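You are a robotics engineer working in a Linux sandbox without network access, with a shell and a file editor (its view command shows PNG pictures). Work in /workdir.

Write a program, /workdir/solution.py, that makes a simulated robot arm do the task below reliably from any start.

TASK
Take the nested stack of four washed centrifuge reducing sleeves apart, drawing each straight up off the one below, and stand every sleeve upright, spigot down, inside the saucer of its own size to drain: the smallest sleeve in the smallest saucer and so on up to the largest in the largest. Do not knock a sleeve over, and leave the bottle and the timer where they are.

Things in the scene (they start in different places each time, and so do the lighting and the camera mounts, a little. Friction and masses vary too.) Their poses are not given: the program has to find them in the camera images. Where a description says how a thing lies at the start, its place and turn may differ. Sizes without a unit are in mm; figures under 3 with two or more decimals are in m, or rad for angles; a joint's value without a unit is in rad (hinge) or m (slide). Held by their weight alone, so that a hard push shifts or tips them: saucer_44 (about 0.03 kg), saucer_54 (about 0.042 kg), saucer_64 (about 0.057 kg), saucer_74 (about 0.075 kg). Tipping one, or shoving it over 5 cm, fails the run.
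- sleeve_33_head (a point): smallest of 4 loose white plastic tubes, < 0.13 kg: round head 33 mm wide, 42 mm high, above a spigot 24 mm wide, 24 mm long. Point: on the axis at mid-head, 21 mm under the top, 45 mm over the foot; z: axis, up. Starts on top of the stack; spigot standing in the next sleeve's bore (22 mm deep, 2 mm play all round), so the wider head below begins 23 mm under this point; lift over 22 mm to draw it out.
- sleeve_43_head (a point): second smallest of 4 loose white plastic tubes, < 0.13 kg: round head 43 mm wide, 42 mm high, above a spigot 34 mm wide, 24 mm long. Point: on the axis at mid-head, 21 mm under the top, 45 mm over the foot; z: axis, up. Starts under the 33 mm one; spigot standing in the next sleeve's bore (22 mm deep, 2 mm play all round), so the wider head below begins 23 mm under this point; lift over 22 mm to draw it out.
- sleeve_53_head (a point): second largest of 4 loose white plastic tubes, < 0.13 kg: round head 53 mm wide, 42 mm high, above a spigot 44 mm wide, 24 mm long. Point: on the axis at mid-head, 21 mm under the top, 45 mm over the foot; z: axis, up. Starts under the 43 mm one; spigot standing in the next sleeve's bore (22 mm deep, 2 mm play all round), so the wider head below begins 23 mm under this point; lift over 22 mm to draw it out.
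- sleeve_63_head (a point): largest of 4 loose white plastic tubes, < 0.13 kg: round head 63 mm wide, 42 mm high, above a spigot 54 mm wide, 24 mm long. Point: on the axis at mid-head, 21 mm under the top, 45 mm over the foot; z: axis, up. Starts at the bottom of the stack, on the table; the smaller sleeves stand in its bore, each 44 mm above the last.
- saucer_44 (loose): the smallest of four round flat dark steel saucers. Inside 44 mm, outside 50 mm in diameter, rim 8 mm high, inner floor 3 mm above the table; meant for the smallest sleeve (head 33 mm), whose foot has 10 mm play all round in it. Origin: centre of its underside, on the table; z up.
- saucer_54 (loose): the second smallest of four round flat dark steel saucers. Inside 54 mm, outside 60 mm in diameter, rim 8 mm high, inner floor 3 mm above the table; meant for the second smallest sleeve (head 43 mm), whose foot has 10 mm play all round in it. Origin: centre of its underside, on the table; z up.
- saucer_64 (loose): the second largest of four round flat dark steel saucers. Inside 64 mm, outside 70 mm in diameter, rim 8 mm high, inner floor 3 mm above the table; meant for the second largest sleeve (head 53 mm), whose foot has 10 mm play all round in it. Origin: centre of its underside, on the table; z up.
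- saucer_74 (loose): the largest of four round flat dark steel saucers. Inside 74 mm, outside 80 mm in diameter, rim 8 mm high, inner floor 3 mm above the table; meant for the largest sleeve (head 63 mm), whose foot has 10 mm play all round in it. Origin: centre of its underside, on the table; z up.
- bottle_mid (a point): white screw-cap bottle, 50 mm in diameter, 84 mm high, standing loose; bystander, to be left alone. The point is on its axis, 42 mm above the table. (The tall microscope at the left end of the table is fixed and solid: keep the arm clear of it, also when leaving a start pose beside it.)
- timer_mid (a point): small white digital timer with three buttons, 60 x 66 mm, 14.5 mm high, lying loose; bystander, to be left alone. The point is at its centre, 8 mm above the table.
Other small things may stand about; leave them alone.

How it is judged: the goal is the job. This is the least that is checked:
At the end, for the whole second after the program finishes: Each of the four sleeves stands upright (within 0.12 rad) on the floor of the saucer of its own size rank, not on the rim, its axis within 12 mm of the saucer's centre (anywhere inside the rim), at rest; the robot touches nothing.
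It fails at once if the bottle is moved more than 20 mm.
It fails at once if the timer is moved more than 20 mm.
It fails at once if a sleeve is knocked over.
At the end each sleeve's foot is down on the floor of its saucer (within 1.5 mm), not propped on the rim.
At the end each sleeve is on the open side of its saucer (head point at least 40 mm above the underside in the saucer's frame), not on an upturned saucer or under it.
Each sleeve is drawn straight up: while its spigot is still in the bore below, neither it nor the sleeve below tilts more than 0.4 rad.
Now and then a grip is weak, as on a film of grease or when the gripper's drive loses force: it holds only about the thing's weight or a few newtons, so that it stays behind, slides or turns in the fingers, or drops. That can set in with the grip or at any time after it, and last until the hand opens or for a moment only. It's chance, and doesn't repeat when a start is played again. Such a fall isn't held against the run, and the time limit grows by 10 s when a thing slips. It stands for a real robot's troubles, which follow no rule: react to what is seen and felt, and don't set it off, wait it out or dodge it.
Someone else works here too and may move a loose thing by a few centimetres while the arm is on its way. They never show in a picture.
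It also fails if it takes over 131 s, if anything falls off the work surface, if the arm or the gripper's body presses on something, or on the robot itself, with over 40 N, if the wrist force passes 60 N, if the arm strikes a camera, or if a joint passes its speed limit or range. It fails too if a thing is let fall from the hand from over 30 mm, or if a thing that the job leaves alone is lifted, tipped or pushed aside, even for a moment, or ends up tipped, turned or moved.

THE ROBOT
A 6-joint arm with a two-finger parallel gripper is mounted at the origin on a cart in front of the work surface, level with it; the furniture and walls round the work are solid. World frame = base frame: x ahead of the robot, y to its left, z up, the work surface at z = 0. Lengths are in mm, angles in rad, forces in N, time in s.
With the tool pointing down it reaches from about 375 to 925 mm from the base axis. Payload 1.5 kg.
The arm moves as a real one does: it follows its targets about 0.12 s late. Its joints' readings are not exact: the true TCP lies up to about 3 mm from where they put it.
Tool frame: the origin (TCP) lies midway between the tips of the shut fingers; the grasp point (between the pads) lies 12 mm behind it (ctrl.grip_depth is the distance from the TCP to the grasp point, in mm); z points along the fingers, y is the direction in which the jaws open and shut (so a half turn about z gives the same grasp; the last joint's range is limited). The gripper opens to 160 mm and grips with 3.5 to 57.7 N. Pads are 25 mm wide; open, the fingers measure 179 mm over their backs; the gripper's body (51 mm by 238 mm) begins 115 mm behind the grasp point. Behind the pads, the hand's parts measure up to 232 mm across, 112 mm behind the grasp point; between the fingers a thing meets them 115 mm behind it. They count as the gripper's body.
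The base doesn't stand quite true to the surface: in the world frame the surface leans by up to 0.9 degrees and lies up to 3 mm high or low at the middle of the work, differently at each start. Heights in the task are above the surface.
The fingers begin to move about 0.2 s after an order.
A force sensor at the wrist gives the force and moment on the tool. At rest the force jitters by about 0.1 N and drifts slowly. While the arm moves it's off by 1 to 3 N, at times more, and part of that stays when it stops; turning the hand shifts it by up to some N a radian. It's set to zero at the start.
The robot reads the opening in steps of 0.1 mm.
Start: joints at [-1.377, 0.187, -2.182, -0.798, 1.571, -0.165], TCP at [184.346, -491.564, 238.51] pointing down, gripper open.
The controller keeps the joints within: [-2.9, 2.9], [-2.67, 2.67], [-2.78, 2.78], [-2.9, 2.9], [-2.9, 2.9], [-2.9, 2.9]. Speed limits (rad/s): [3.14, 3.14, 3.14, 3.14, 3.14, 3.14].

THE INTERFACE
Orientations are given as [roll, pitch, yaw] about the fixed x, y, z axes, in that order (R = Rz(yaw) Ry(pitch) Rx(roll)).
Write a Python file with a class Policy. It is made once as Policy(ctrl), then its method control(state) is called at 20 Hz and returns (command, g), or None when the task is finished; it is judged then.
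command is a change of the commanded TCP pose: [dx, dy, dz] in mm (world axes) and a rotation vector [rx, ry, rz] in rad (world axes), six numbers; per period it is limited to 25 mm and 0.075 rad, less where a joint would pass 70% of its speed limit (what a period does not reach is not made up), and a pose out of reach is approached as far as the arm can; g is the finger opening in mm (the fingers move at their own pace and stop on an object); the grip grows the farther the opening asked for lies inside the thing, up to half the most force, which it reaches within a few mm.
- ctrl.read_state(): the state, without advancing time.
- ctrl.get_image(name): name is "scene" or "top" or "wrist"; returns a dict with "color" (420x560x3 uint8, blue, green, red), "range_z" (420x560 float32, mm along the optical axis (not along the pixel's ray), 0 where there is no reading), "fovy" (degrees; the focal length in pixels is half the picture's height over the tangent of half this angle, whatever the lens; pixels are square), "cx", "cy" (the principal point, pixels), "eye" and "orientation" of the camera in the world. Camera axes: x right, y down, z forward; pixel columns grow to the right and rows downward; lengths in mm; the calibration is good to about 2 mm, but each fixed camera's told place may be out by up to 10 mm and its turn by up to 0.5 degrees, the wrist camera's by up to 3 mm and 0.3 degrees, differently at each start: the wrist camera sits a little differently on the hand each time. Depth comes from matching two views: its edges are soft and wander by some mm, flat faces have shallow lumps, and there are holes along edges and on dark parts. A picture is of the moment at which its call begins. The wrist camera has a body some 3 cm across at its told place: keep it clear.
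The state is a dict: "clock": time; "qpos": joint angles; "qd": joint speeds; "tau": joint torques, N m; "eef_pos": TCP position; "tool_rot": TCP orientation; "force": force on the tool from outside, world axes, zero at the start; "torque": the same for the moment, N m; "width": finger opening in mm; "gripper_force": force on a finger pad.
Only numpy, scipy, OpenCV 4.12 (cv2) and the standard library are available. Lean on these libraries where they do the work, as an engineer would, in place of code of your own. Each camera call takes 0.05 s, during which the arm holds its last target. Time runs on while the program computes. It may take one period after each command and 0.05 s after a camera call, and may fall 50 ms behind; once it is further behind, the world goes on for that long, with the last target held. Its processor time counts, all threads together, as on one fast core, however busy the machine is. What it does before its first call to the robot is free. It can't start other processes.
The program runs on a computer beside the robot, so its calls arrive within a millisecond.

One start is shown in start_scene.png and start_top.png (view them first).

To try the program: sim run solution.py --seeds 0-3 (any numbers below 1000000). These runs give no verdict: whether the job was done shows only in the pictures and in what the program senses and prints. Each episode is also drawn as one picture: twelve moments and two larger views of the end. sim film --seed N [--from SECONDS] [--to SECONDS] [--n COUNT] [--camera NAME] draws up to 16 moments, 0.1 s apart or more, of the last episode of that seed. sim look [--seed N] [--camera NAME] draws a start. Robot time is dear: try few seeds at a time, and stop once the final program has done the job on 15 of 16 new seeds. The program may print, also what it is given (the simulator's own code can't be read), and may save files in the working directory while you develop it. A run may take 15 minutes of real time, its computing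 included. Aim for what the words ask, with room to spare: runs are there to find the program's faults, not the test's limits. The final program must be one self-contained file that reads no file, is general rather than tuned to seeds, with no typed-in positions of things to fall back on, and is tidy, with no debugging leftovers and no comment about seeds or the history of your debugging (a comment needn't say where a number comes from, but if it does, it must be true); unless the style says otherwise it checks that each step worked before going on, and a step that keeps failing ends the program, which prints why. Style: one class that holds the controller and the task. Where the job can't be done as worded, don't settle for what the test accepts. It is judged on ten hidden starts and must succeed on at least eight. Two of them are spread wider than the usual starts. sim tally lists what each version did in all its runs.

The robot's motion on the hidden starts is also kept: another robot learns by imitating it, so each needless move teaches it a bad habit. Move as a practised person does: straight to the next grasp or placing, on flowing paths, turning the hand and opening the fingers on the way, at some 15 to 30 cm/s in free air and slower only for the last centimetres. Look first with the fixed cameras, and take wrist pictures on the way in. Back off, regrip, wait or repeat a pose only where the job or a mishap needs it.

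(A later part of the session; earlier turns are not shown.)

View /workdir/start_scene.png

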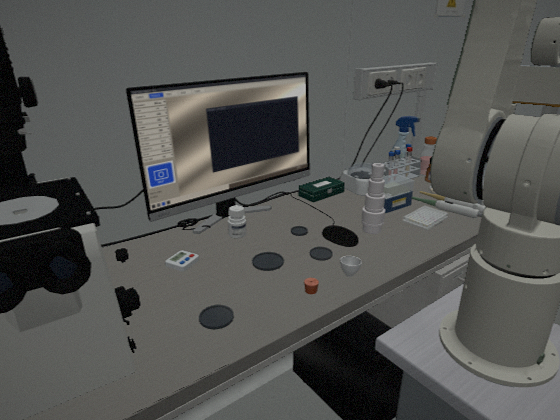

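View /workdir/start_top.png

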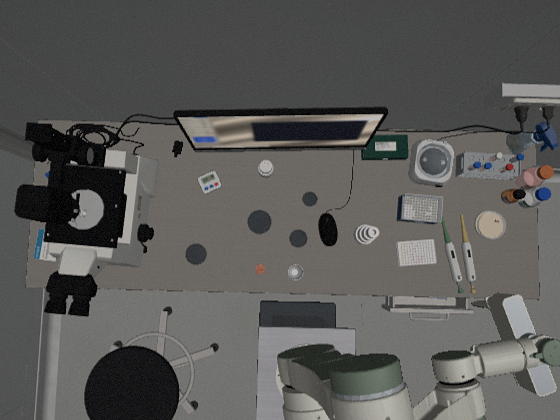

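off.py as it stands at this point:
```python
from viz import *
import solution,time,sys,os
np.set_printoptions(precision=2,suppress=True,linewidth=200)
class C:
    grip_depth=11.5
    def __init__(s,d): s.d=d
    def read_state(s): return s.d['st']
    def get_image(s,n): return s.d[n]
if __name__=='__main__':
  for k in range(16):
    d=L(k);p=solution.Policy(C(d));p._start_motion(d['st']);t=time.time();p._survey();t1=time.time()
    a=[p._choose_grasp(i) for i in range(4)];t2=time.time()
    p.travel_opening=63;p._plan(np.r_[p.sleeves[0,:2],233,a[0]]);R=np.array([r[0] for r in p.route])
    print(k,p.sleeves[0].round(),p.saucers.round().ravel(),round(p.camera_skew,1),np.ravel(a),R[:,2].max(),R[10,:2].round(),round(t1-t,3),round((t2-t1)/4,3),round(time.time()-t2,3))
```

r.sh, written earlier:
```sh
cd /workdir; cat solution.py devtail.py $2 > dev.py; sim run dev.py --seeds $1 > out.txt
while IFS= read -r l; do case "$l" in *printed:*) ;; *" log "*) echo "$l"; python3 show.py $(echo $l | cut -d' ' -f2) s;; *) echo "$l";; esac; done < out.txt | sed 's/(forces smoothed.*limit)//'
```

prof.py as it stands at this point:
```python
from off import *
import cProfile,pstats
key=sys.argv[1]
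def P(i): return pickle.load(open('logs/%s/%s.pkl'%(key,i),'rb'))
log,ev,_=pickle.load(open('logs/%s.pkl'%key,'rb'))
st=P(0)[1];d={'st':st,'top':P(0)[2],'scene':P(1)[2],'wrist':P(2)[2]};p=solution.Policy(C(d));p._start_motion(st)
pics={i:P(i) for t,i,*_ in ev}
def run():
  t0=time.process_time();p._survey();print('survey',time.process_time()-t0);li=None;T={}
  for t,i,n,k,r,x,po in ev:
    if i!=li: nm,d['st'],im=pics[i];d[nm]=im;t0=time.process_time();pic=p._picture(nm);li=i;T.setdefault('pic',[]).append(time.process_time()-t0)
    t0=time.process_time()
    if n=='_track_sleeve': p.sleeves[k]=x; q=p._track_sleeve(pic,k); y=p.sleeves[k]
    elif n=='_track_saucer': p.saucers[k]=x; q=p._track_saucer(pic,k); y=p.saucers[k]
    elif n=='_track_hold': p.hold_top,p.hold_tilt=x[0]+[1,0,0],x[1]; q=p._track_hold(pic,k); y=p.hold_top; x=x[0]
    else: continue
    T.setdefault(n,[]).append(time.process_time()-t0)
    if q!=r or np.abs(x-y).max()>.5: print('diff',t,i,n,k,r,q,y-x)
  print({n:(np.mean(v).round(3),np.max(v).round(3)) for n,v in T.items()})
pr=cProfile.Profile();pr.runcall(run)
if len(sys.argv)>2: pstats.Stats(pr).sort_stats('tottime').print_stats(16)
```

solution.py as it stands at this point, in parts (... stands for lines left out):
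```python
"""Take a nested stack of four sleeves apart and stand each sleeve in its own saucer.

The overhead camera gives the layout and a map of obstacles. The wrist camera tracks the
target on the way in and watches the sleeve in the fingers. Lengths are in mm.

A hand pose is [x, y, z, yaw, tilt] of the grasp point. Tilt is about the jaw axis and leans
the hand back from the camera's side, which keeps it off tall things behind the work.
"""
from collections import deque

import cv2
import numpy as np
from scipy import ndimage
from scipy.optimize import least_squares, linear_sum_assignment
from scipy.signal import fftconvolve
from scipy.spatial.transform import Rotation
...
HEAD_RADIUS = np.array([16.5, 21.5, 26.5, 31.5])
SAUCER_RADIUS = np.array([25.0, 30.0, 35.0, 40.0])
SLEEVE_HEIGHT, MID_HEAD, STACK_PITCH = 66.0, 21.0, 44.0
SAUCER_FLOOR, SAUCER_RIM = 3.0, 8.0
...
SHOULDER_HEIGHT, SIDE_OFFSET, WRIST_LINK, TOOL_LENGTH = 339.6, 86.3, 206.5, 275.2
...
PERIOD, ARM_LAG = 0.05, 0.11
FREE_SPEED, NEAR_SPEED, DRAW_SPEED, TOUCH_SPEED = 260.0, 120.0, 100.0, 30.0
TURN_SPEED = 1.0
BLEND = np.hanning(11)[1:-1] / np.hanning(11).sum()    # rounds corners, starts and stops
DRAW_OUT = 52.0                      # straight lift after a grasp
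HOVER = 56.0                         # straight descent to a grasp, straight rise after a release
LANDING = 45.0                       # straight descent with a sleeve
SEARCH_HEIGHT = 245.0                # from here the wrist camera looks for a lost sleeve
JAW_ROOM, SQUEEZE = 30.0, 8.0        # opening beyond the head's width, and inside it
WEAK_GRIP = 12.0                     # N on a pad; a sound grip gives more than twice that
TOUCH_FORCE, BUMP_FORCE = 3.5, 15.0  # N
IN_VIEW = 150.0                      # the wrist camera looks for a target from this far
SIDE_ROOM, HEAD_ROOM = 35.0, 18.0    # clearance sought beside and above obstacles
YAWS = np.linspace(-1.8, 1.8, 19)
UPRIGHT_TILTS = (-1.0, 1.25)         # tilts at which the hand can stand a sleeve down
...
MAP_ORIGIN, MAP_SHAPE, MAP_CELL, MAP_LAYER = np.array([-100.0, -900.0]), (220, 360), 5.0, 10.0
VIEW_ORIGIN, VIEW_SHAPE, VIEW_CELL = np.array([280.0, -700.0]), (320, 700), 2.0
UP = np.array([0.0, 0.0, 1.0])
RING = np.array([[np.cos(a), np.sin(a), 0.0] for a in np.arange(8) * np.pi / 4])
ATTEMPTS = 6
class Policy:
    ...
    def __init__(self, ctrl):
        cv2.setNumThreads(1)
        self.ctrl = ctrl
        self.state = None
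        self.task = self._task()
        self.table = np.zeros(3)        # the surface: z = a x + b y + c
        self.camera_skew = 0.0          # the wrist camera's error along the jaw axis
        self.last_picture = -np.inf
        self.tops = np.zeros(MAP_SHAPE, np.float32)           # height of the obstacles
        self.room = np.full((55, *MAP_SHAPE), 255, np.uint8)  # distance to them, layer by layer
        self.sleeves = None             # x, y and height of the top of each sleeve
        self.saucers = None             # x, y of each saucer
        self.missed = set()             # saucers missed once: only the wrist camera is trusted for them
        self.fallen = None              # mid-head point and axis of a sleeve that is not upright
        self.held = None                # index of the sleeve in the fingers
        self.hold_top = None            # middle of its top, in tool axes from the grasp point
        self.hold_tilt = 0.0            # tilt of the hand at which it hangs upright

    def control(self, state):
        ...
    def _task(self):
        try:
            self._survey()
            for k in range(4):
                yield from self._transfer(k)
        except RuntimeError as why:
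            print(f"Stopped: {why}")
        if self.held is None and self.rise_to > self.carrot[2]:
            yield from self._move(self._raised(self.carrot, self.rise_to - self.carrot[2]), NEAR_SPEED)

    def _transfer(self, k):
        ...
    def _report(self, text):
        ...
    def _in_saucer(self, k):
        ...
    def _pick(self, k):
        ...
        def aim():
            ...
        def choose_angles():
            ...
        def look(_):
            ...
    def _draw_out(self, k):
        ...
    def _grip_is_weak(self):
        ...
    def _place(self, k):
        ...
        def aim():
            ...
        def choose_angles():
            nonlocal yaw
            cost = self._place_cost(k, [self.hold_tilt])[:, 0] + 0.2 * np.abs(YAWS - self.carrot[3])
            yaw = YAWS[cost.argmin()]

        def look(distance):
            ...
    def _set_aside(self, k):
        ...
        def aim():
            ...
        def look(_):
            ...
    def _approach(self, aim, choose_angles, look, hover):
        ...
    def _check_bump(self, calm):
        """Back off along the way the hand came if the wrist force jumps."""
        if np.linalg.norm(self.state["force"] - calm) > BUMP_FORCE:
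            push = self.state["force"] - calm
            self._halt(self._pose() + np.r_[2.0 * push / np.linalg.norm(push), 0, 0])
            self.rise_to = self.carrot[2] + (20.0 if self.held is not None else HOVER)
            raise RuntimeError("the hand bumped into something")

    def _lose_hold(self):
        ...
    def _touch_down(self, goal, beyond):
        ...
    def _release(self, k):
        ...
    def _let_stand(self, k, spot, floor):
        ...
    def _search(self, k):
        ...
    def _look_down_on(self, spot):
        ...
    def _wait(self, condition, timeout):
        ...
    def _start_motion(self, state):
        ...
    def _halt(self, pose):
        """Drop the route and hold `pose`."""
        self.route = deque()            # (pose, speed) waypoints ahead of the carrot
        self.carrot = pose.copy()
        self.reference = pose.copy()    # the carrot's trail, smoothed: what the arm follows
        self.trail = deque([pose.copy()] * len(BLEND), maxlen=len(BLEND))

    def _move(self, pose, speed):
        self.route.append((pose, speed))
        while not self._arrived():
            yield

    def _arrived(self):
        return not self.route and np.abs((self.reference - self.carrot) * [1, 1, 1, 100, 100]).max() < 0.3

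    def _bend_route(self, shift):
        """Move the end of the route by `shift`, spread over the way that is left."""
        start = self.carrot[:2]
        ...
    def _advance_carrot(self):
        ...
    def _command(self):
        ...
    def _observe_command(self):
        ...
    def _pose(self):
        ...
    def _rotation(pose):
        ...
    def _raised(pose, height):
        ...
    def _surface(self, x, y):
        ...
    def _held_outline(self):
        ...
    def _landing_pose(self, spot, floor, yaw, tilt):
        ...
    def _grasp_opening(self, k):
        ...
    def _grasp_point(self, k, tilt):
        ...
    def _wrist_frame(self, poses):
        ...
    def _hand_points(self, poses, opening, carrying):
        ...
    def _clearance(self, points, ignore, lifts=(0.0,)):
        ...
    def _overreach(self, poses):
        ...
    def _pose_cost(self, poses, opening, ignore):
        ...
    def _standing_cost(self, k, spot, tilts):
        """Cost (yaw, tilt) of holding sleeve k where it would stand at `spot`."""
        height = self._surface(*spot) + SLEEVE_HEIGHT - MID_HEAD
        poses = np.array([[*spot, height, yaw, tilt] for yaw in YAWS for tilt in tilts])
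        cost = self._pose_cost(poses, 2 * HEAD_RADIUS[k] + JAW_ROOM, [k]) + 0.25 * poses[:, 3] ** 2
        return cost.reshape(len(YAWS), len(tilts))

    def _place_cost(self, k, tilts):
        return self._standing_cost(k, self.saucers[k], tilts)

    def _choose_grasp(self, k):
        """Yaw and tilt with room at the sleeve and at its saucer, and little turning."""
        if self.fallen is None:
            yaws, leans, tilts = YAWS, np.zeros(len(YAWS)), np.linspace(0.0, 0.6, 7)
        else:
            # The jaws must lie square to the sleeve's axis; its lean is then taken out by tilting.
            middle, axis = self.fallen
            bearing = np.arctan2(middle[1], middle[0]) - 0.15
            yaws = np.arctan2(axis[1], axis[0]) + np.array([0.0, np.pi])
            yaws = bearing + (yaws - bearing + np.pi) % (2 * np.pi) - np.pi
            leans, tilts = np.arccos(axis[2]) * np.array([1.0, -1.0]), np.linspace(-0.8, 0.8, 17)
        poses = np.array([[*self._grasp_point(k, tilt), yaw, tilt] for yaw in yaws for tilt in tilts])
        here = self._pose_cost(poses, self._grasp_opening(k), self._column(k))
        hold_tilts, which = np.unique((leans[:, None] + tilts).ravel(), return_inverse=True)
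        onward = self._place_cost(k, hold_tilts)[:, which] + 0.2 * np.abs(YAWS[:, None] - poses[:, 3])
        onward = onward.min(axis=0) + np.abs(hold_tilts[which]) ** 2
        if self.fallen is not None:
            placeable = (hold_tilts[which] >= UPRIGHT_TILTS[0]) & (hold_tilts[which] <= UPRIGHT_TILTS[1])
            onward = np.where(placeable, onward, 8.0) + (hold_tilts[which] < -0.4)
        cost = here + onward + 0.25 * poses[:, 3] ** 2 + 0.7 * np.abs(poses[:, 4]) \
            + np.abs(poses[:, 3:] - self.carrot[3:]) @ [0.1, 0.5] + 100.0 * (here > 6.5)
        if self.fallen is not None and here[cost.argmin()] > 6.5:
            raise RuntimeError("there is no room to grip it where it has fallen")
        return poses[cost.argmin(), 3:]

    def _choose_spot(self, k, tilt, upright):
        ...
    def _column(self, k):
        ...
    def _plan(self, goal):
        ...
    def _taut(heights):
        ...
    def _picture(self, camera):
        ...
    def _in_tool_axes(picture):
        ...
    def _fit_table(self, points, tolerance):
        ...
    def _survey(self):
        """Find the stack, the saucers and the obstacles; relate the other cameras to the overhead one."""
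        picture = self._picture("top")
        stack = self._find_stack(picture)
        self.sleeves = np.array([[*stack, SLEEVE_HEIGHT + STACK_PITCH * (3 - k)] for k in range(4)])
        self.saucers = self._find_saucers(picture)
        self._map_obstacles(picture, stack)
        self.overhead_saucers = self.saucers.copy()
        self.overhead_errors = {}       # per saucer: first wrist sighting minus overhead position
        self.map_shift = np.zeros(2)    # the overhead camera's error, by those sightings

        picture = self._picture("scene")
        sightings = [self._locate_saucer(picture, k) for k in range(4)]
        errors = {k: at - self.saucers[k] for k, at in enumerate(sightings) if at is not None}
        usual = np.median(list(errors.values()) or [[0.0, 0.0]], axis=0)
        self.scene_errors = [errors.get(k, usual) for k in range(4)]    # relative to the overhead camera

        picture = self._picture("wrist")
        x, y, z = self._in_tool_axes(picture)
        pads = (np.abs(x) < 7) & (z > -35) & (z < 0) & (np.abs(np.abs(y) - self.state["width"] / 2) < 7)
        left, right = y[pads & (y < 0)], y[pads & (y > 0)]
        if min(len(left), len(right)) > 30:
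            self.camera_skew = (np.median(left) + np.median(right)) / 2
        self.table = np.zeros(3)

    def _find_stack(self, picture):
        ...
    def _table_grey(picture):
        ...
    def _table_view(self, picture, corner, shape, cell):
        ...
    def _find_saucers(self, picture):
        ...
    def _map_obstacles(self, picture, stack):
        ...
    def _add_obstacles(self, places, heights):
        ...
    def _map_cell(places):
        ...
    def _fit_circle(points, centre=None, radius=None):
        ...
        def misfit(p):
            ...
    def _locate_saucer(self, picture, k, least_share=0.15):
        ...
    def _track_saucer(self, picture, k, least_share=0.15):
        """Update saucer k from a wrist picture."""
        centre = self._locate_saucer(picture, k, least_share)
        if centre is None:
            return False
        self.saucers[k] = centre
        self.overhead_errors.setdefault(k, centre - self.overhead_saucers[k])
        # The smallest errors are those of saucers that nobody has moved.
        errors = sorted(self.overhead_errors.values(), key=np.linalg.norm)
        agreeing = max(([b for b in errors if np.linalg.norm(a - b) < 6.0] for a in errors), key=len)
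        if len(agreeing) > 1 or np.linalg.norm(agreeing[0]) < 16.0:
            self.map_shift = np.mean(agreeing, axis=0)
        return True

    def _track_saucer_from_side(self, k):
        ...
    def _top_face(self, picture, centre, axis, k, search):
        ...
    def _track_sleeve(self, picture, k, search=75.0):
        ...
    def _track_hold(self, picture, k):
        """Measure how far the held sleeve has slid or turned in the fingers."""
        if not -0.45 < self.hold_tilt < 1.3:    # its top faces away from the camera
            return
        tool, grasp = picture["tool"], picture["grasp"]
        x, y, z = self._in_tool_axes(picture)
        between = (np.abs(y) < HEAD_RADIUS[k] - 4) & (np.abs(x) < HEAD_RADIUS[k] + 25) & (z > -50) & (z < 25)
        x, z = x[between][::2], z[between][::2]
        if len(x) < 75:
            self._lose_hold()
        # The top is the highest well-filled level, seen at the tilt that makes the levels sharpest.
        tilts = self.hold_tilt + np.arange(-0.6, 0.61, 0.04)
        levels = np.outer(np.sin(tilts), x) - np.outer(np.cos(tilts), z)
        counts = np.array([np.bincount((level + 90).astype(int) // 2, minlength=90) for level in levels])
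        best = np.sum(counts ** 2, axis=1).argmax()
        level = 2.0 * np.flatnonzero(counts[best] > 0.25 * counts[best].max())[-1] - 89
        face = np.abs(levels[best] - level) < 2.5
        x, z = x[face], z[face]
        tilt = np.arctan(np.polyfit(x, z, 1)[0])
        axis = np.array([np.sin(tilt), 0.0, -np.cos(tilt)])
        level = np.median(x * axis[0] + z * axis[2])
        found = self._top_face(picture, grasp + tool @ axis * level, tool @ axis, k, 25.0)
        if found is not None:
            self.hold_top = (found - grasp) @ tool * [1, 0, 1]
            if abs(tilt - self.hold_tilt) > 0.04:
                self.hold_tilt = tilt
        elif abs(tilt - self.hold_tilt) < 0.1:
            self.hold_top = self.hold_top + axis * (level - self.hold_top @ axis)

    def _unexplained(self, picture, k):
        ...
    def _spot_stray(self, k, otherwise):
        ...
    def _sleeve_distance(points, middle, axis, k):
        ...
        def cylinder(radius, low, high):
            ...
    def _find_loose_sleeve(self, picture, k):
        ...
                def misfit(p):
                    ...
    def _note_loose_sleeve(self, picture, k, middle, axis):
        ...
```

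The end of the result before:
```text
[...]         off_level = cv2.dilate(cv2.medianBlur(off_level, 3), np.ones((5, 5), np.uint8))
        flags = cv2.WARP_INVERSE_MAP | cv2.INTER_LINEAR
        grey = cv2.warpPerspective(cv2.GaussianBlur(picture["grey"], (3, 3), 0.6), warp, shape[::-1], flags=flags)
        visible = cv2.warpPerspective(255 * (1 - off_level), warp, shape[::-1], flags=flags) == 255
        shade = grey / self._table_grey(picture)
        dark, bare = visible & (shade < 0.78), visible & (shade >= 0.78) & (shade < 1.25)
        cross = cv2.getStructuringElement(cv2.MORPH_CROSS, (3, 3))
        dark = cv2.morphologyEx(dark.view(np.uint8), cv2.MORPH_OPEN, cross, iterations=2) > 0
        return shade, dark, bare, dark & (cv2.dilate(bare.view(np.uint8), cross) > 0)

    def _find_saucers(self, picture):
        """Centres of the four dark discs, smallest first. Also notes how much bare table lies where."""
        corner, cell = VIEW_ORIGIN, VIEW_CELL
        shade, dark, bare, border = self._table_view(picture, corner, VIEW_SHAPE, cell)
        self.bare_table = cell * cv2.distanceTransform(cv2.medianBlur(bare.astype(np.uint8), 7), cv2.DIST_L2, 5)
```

```bash
cd /workdir; python3 - <<'E'
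s=open('solution.py').read()
def rep(a,b):
    global s
    assert s.count(a)==1,a
    s=s.replace(a,b)
rep('''        """Back off along the way the hand came if the wrist force jumps."""
        if np.linalg.norm(self.state["force"] - calm) > BUMP_FORCE:
            push = self.state["force"] - calm
            self._halt(self._pose() + np.r_[2.0 * push / np.linalg.norm(push), 0, 0])
''','''        """Stop and give way if the wrist force has jumped from its `calm` value."""
        push = self.state["force"] - calm
        if np.linalg.norm(push) > BUMP_FORCE:
            self._halt(np.r_[self._pose()[:3] + 2.0 * push / np.linalg.norm(push), self.reference[3:]])
''')
rep("        tilt = np.arctan(np.polyfit(x, z, 1)[0])\n","        run, rise = cv2.fitLine(np.c_[x, z], cv2.DIST_L2, 0, 0.01, 0.01)[:2, 0]\n        tilt = float(np.arctan2(rise, run))\n")
rep('''        self.overhead_errors = {}       # per saucer: first wrist sighting minus overhead position
        self.map_shift = np.zeros(2)    # the overhead camera's error, by those sightings
''','')
rep('''for k in range(4)]    # relative to the overhead camera''','''for k in range(4)]''')
rep('''        self.last_picture = -np.inf
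''','''        self.overhead_saucers = None    # where the overhead camera saw the saucers at the start
        self.overhead_errors = {}       # per saucer: first wrist sighting minus that position
        self.scene_errors = None        # per saucer: scene camera's sighting minus that position
        self.map_shift = np.zeros(2)    # from the overhead camera's maps to the wrist camera's world
        self.last_picture = -np.inf     # time of the latest wrist picture
        self.bare_table = None          # distance to the nearest thing or edge, over the table top
''')
rep('''    def _place_cost(self, k, tilts):
        return self._standing_cost(k, self.saucers[k], tilts)

''','')
rep('''            cost = self._place_cost(k, [self.hold_tilt])[:, 0] + 0.2 * np.abs(YAWS - self.carrot[3])
            yaw = YAWS[cost.argmin()]''','''            cost = self._standing_cost(k, self.saucers[k], [self.hold_tilt])[:, 0]
            yaw = YAWS[(cost + 0.2 * np.abs(YAWS - self.carrot[3])).argmin()]''')
rep('''        onward = self._place_cost(k, hold_tilts)[:, which] + 0.2 * np.abs(YAWS[:, None] - poses[:, 3])
        onward = onward.min(axis=0) + np.abs(hold_tilts[which]) ** 2
''','''        onward = self._standing_cost(k, self.saucers[k], hold_tilts)[:, which]
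        onward = (onward + 0.2 * np.abs(YAWS[:, None] - poses[:, 3])).min(axis=0) + hold_tilts[which] ** 2
''')
rep('''100.0 * (here > 6.5)
        if self.fallen is not None and here[cost.argmin()] > 6.5:''','''100.0 * (here > TOO_TIGHT)
        if self.fallen is not None and here[cost.argmin()] > TOO_TIGHT:''')
rep("YAWS = np","TOO_TIGHT = 6.5                      # cost of a pose with about 4 mm of clearance\nYAWS = np")
rep('''            yield from self._move(self._raised(self.carrot, self.rise_to - self.carrot[2]), NEAR_SPEED)''','''            self.route.append((self._raised(self.carrot, self.rise_to - self.carrot[2]), NEAR_SPEED))
            yield from self._wait(self._arrived, 3.0)''')
rep('''    def _move(self, pose, speed):
        self.route.append((pose, speed))
        while not self._arrived():
            yield

''','')
rep('''the hand back from the camera's side, which keeps it off tall things behind the work.
''','''the hand back from the camera's side, which keeps it off tall things behind the work.
A "carrot" pose runs along each planned route, and the arm follows a moving average of it, so
that moves blend into each other and a route can be changed on the way.
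''')
rep("        # The smallest errors are those of saucers that nobody has moved.\n","        # Saucers that nobody has moved agree on the error.\n")
open('solution.py','w').write(s)
E
python3 prof.py 3797_1297 | grep -v track_sleeve\ ; python3 -m pyflakes solution.py 2>&1 | head -3; awk 'length>118' solution.py
cat > plot.py <<'E'
import pickle,sys,numpy as np,cv2
rows=[]
for k in sys.argv[1:]:
    log,_,_=pickle.load(open('logs/%s.pkl'%k,'rb'));t=np.array([l[0]['clock'] for l in log]);P=np.array([l[0]['eef_pos'] for l in log]);w=np.array([l[0]['width'] for l in log])
    v=np.r_[0,np.linalg.norm(np.diff(P,axis=0),axis=1)/np.diff(t)]
    im=np.full((320,1800,3),255,'u1')
    for y in (0,100,200,300): cv2.line(im,(0,310-y),(1400,310-y),(220,220,220))
    for a,c in ((P[:,2],(255,0,0)),(v,(0,0,255)),(w,(0,160,0))): cv2.polylines(im,[np.c_[t*42,310-a].astype('i4')],False,c,1,cv2.LINE_AA)
    cv2.polylines(im,[np.c_[1580-P[:,1]*.4,320-(P[:,0]-100)*.5].astype('i4')],False,(0,0,0),1,cv2.LINE_AA);rows.append(im)
cv2.imwrite('m.png',np.vstack(rows))
E
bash r.sh 16-19 | grep -v -e unseen -e from_side; python3 plot.py $(grep -o 'log [0-9_]*' out.txt | cut -c5-)
```

View /workdir/m.png

```text
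survey 0.2754817890000001
diff 6.4917 9 _track_hold 0 None None [0.56 0.   0.02]
{'pic': (np.float64(0.007), np.float64(0.01)), '_track_saucer': (np.float64(0.012), np.float64(0.017)), '_track_sleeve': (np.float64(0.01), np.float64(0.017)), '_track_hold': (np.float64(0.012), np.float64(0.017))}
        face = cv2.morphologyEx(face.view(np.uint8), cv2.MORPH_OPEN, cv2.getStructuringElement(cv2.MORPH_CROSS, (3, 3)))
seed 16: ran (30.87 s, 0.23 s of it while the program computed)
  peaks : {'wrist_N': 9.73, 'joint_speed': 0.19}; upsets: ['saucer_44 was moved 20 mm at 5.1 s']
      7.3 s: the 33 mm sleeve stands in its saucer
     14.6 s: the 43 mm sleeve stands in its saucer
     21.3 s: the 53 mm sleeve stands in its saucer
     28.7 s: the 63 mm sleeve stands in its saucer
    log 3696_1264 skew -0.2
  grasps [array([-0.4,  0. ]), array([-0.2,  0. ]), array([-0.6,  0.1]), array([-1.2,  0. ])]
  placed 0 [0.3  1.18] 69.1;  placed 1 [0.17 0.94] 69.0;  placed 2 [0.82 0.89] 69.0;  placed 3 [1.39 1.11] 69.0;
  weak [] [] 0 maxcpu [0.1  0.1  0.11]
seed 17: ran (31.94 s, 0.49 s of it while the program computed)
  peaks : {'wrist_N': 7.33, 'joint_speed': 0.33}
      8.9 s: the 33 mm sleeve stands in its saucer
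     15.3 s: the 43 mm sleeve stands in its saucer
     22.2 s: the 53 mm sleeve stands in its saucer
     29.8 s: the 63 mm sleeve stands in its saucer
    log 3858_1137 skew -0.5
  grasps [array([-0.2,  0.4]), array([-0.2,  0.3]), array([-0.2,  0.3]), array([-0.4,  0.3])]
  hold 6.64 11 0 [  8.27   0.   -18.95] 0.46 [686.07 100.36 106.06  -0.01   0.4 ]
  hold 6.99 13 0 [  8.19   0.   -19.19] 0.35 [689.52 105.62  98.67  -0.     0.42]
  hold 7.69 17 0 [  8.43   0.   -18.97] 0.39 [687.82 106.    91.93  -0.     0.36]
  placed 3 [0.12 0.44] 68.4;
  weak [] [] 0 maxcpu [0.1  0.12 0.19]
seed 18: ran (32.13 s, 0.48 s of it while the program computed)
  peaks : {'wrist_N': 9.54, 'joint_speed': 0.24}; upsets: ['saucer_44 was moved 35 mm at 6.8 s']
      8.7 s: the 33 mm sleeve stands in its saucer
     14.6 s: the 43 mm sleeve stands in its saucer
     21.6 s: the 53 mm sleeve stands in its saucer
     25.9 s: the 63 mm sleeve is not held firmly; gripping it again
     29.9 s: the 63 mm sleeve stands in its saucer
    log 3485_1064 skew 0.5
  grasps [array([-0.4,  0. ]), array([-0.2,  0.1]), array([-0.2,  0.1]), array([0.4, 0.3])]
  moved 6.98 9 _track_saucer 0 [427.27 370.85] [457.69 387.04] [503.19 330.25 173.04  -0.4    0.  ]
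  placed 0 [0.72 0.56] 69.1;  moved 12.68 18 _track_saucer 1 [507.35  95.7 ] [505.24  92.08] [576.61 225.04 179.65  -0.2    0.1 ]
  placed 1 [0.21 0.57] 69.1;  placed 2 [ 0.2  -0.57] 69.0;  moved 27.93 41 _track_saucer 3 [667.5   -7.25] [666.09 -11.05] [635.16 129.38  97.47   0.3    0.3 ]
  placed 3 [ 0.5  -0.43] 69.1;
  weak [(25.58, 12.1)] [(25.58, 12.1)] 1 maxcpu [0.14 0.23 0.25]
seed 19: ran (29.7 s, 0.35 s of it while the program computed)
  peaks : {'wrist_N': 11.03, 'joint_speed': 0.44}
      4.9 s: the 33 mm sleeve is not held firmly; gripping it again
      8.9 s: the 33 mm sleeve stands in its saucer
     15.5 s: the 43 mm sleeve stands in its saucer
     21.4 s: the 53 mm sleeve stands in its saucer
     27.6 s: the 63 mm sleeve stands in its saucer
    log 3662_1037 skew -1.6
  grasps [array([-0.2,  0. ]), array([-0.2,  0. ]), array([-0.2,  0. ]), array([0.8, 0.3])]
  placed 0 [-0.29  0.45] 68.5;  moved 13.65 19 _track_saucer 1 [ 396.54 -184.81] [ 393.38 -188.85] [443.41 -87.35 144.02  -0.2    0.  ]
  placed 1 [-0.45  0.  ] 68.3;  placed 2 [ 0.16 -0.06] 68.3;  placed 3 [0.59 0.14] 68.3;
  weak [(4.55, 16.2)] [(4.55, 16.2)] 1 maxcpu [0.17 0.18 0.29]
seed 16 drawn, picture: /workdir/pics/film_53_16.png
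seed 17 drawn, picture: /workdir/pics/film_53_17.png
seed 18 drawn, picture: /workdir/pics/film_53_18.png
seed 19 drawn, picture: /workdir/pics/film_53_19.png
4 run
```

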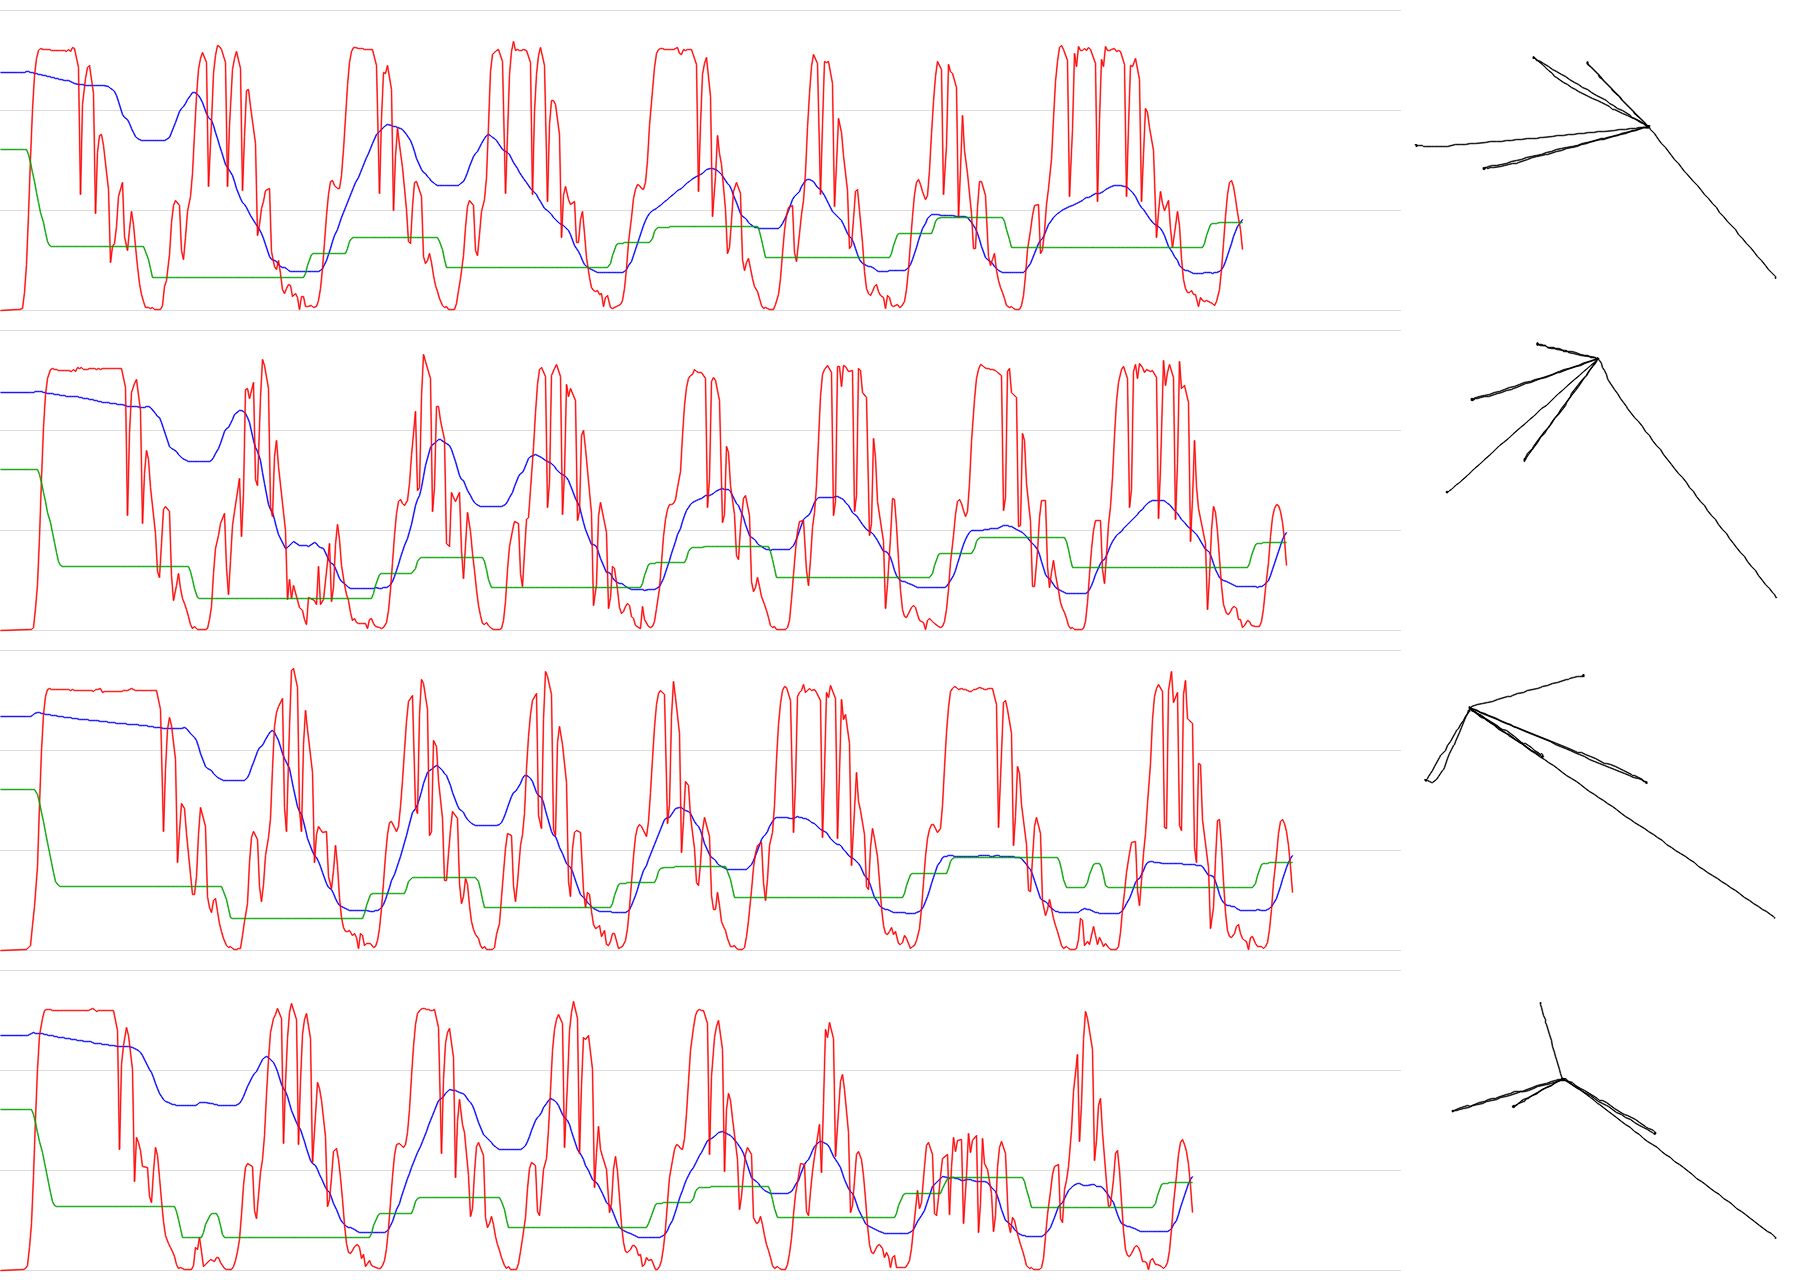

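```bash
cd /workdir; cat > tl.py <<'E'
from off import *
from solution import *
import glob
E={}
for f in sorted(glob.glob('logs/*.pkl')):
  key=f[5:-4];log,ev,_=pickle.load(open(f,'rb'))
  g=None
  for t,i,n,k,r,x_,po in ev:
    if n=='_choose_grasp': g=r[1]
    if n!='_track_hold' or not 0<=g<=.45 or abs(np.linalg.norm(x_[0])-21)>1.5 or i%2: continue
    nm,st,im=pickle.load(open('logs/%s/%d.pkl'%(key,i),'rb'))
    if nm!='wrist' or st['gripper_force']<20: continue
    p=solution.Policy(C({'st':st,'wrist':im}));pic=p._picture('wrist')
    x,y,z=p._in_tool_axes(pic);b=(np.abs(y)<HEAD_RADIUS[k]-4)&(np.abs(x)<HEAD_RADIUS[k]+25)&(z>-50)&(z<25);x,z=x[b][::2],z[b][::2]
    tilts=g+np.arange(-.6,.61,.04);levels=np.outer(np.sin(tilts),x)-np.outer(np.cos(tilts),z)
    counts=np.array([np.bincount((l+90).astype(int)//2,minlength=90) for l in levels]);best=np.sum(counts**2,1).argmax()
    level=2.*np.flatnonzero(counts[best]>.25*counts[best].max())[-1]-89;face=np.abs(levels[best]-level)<2.5
    def fl(m,d):
        a,b=cv2.fitLine(np.c_[x[m],z[m]],d,0,.01,.01)[:2,0];return np.arctan2(b,a)
    t1=fl(face,cv2.DIST_L2);t2=fl(face,cv2.DIST_WELSCH);t3=t2
    for _ in range(3):
        l=x*np.sin(t3)-z*np.cos(t3);face=np.abs(l-np.median(l[face]))<1.2;t3=fl(face,cv2.DIST_L2)
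    E.setdefault(k,[]).append(np.array([tilts[best],t1,t2,t3])-g)
for k in sorted(E): e=np.array(E[k]);print(k,len(e),e.std(0).round(3)*100,np.abs(e).max(0)*100,np.percentile(np.abs(e),95,axis=0)*100)
E
python3 tl.py
```

```text
0 44 [2.5 1.9 1.9 2.1] [8.   7.6  8.05 9.27] [4.   3.95 3.7  3.76]
1 41 [1.  0.7 0.8 0.8] [4.   1.73 1.53 1.67] [4.   1.19 1.34 1.51]
2 38 [1.2 0.7 0.7 0.7] [4.   1.51 1.57 1.3 ] [4.   1.25 1.25 1.24]
3 37 [0.  0.6 0.7 0.8] [0.   1.48 1.72 1.58] [0.   1.14 1.26 1.29]
```

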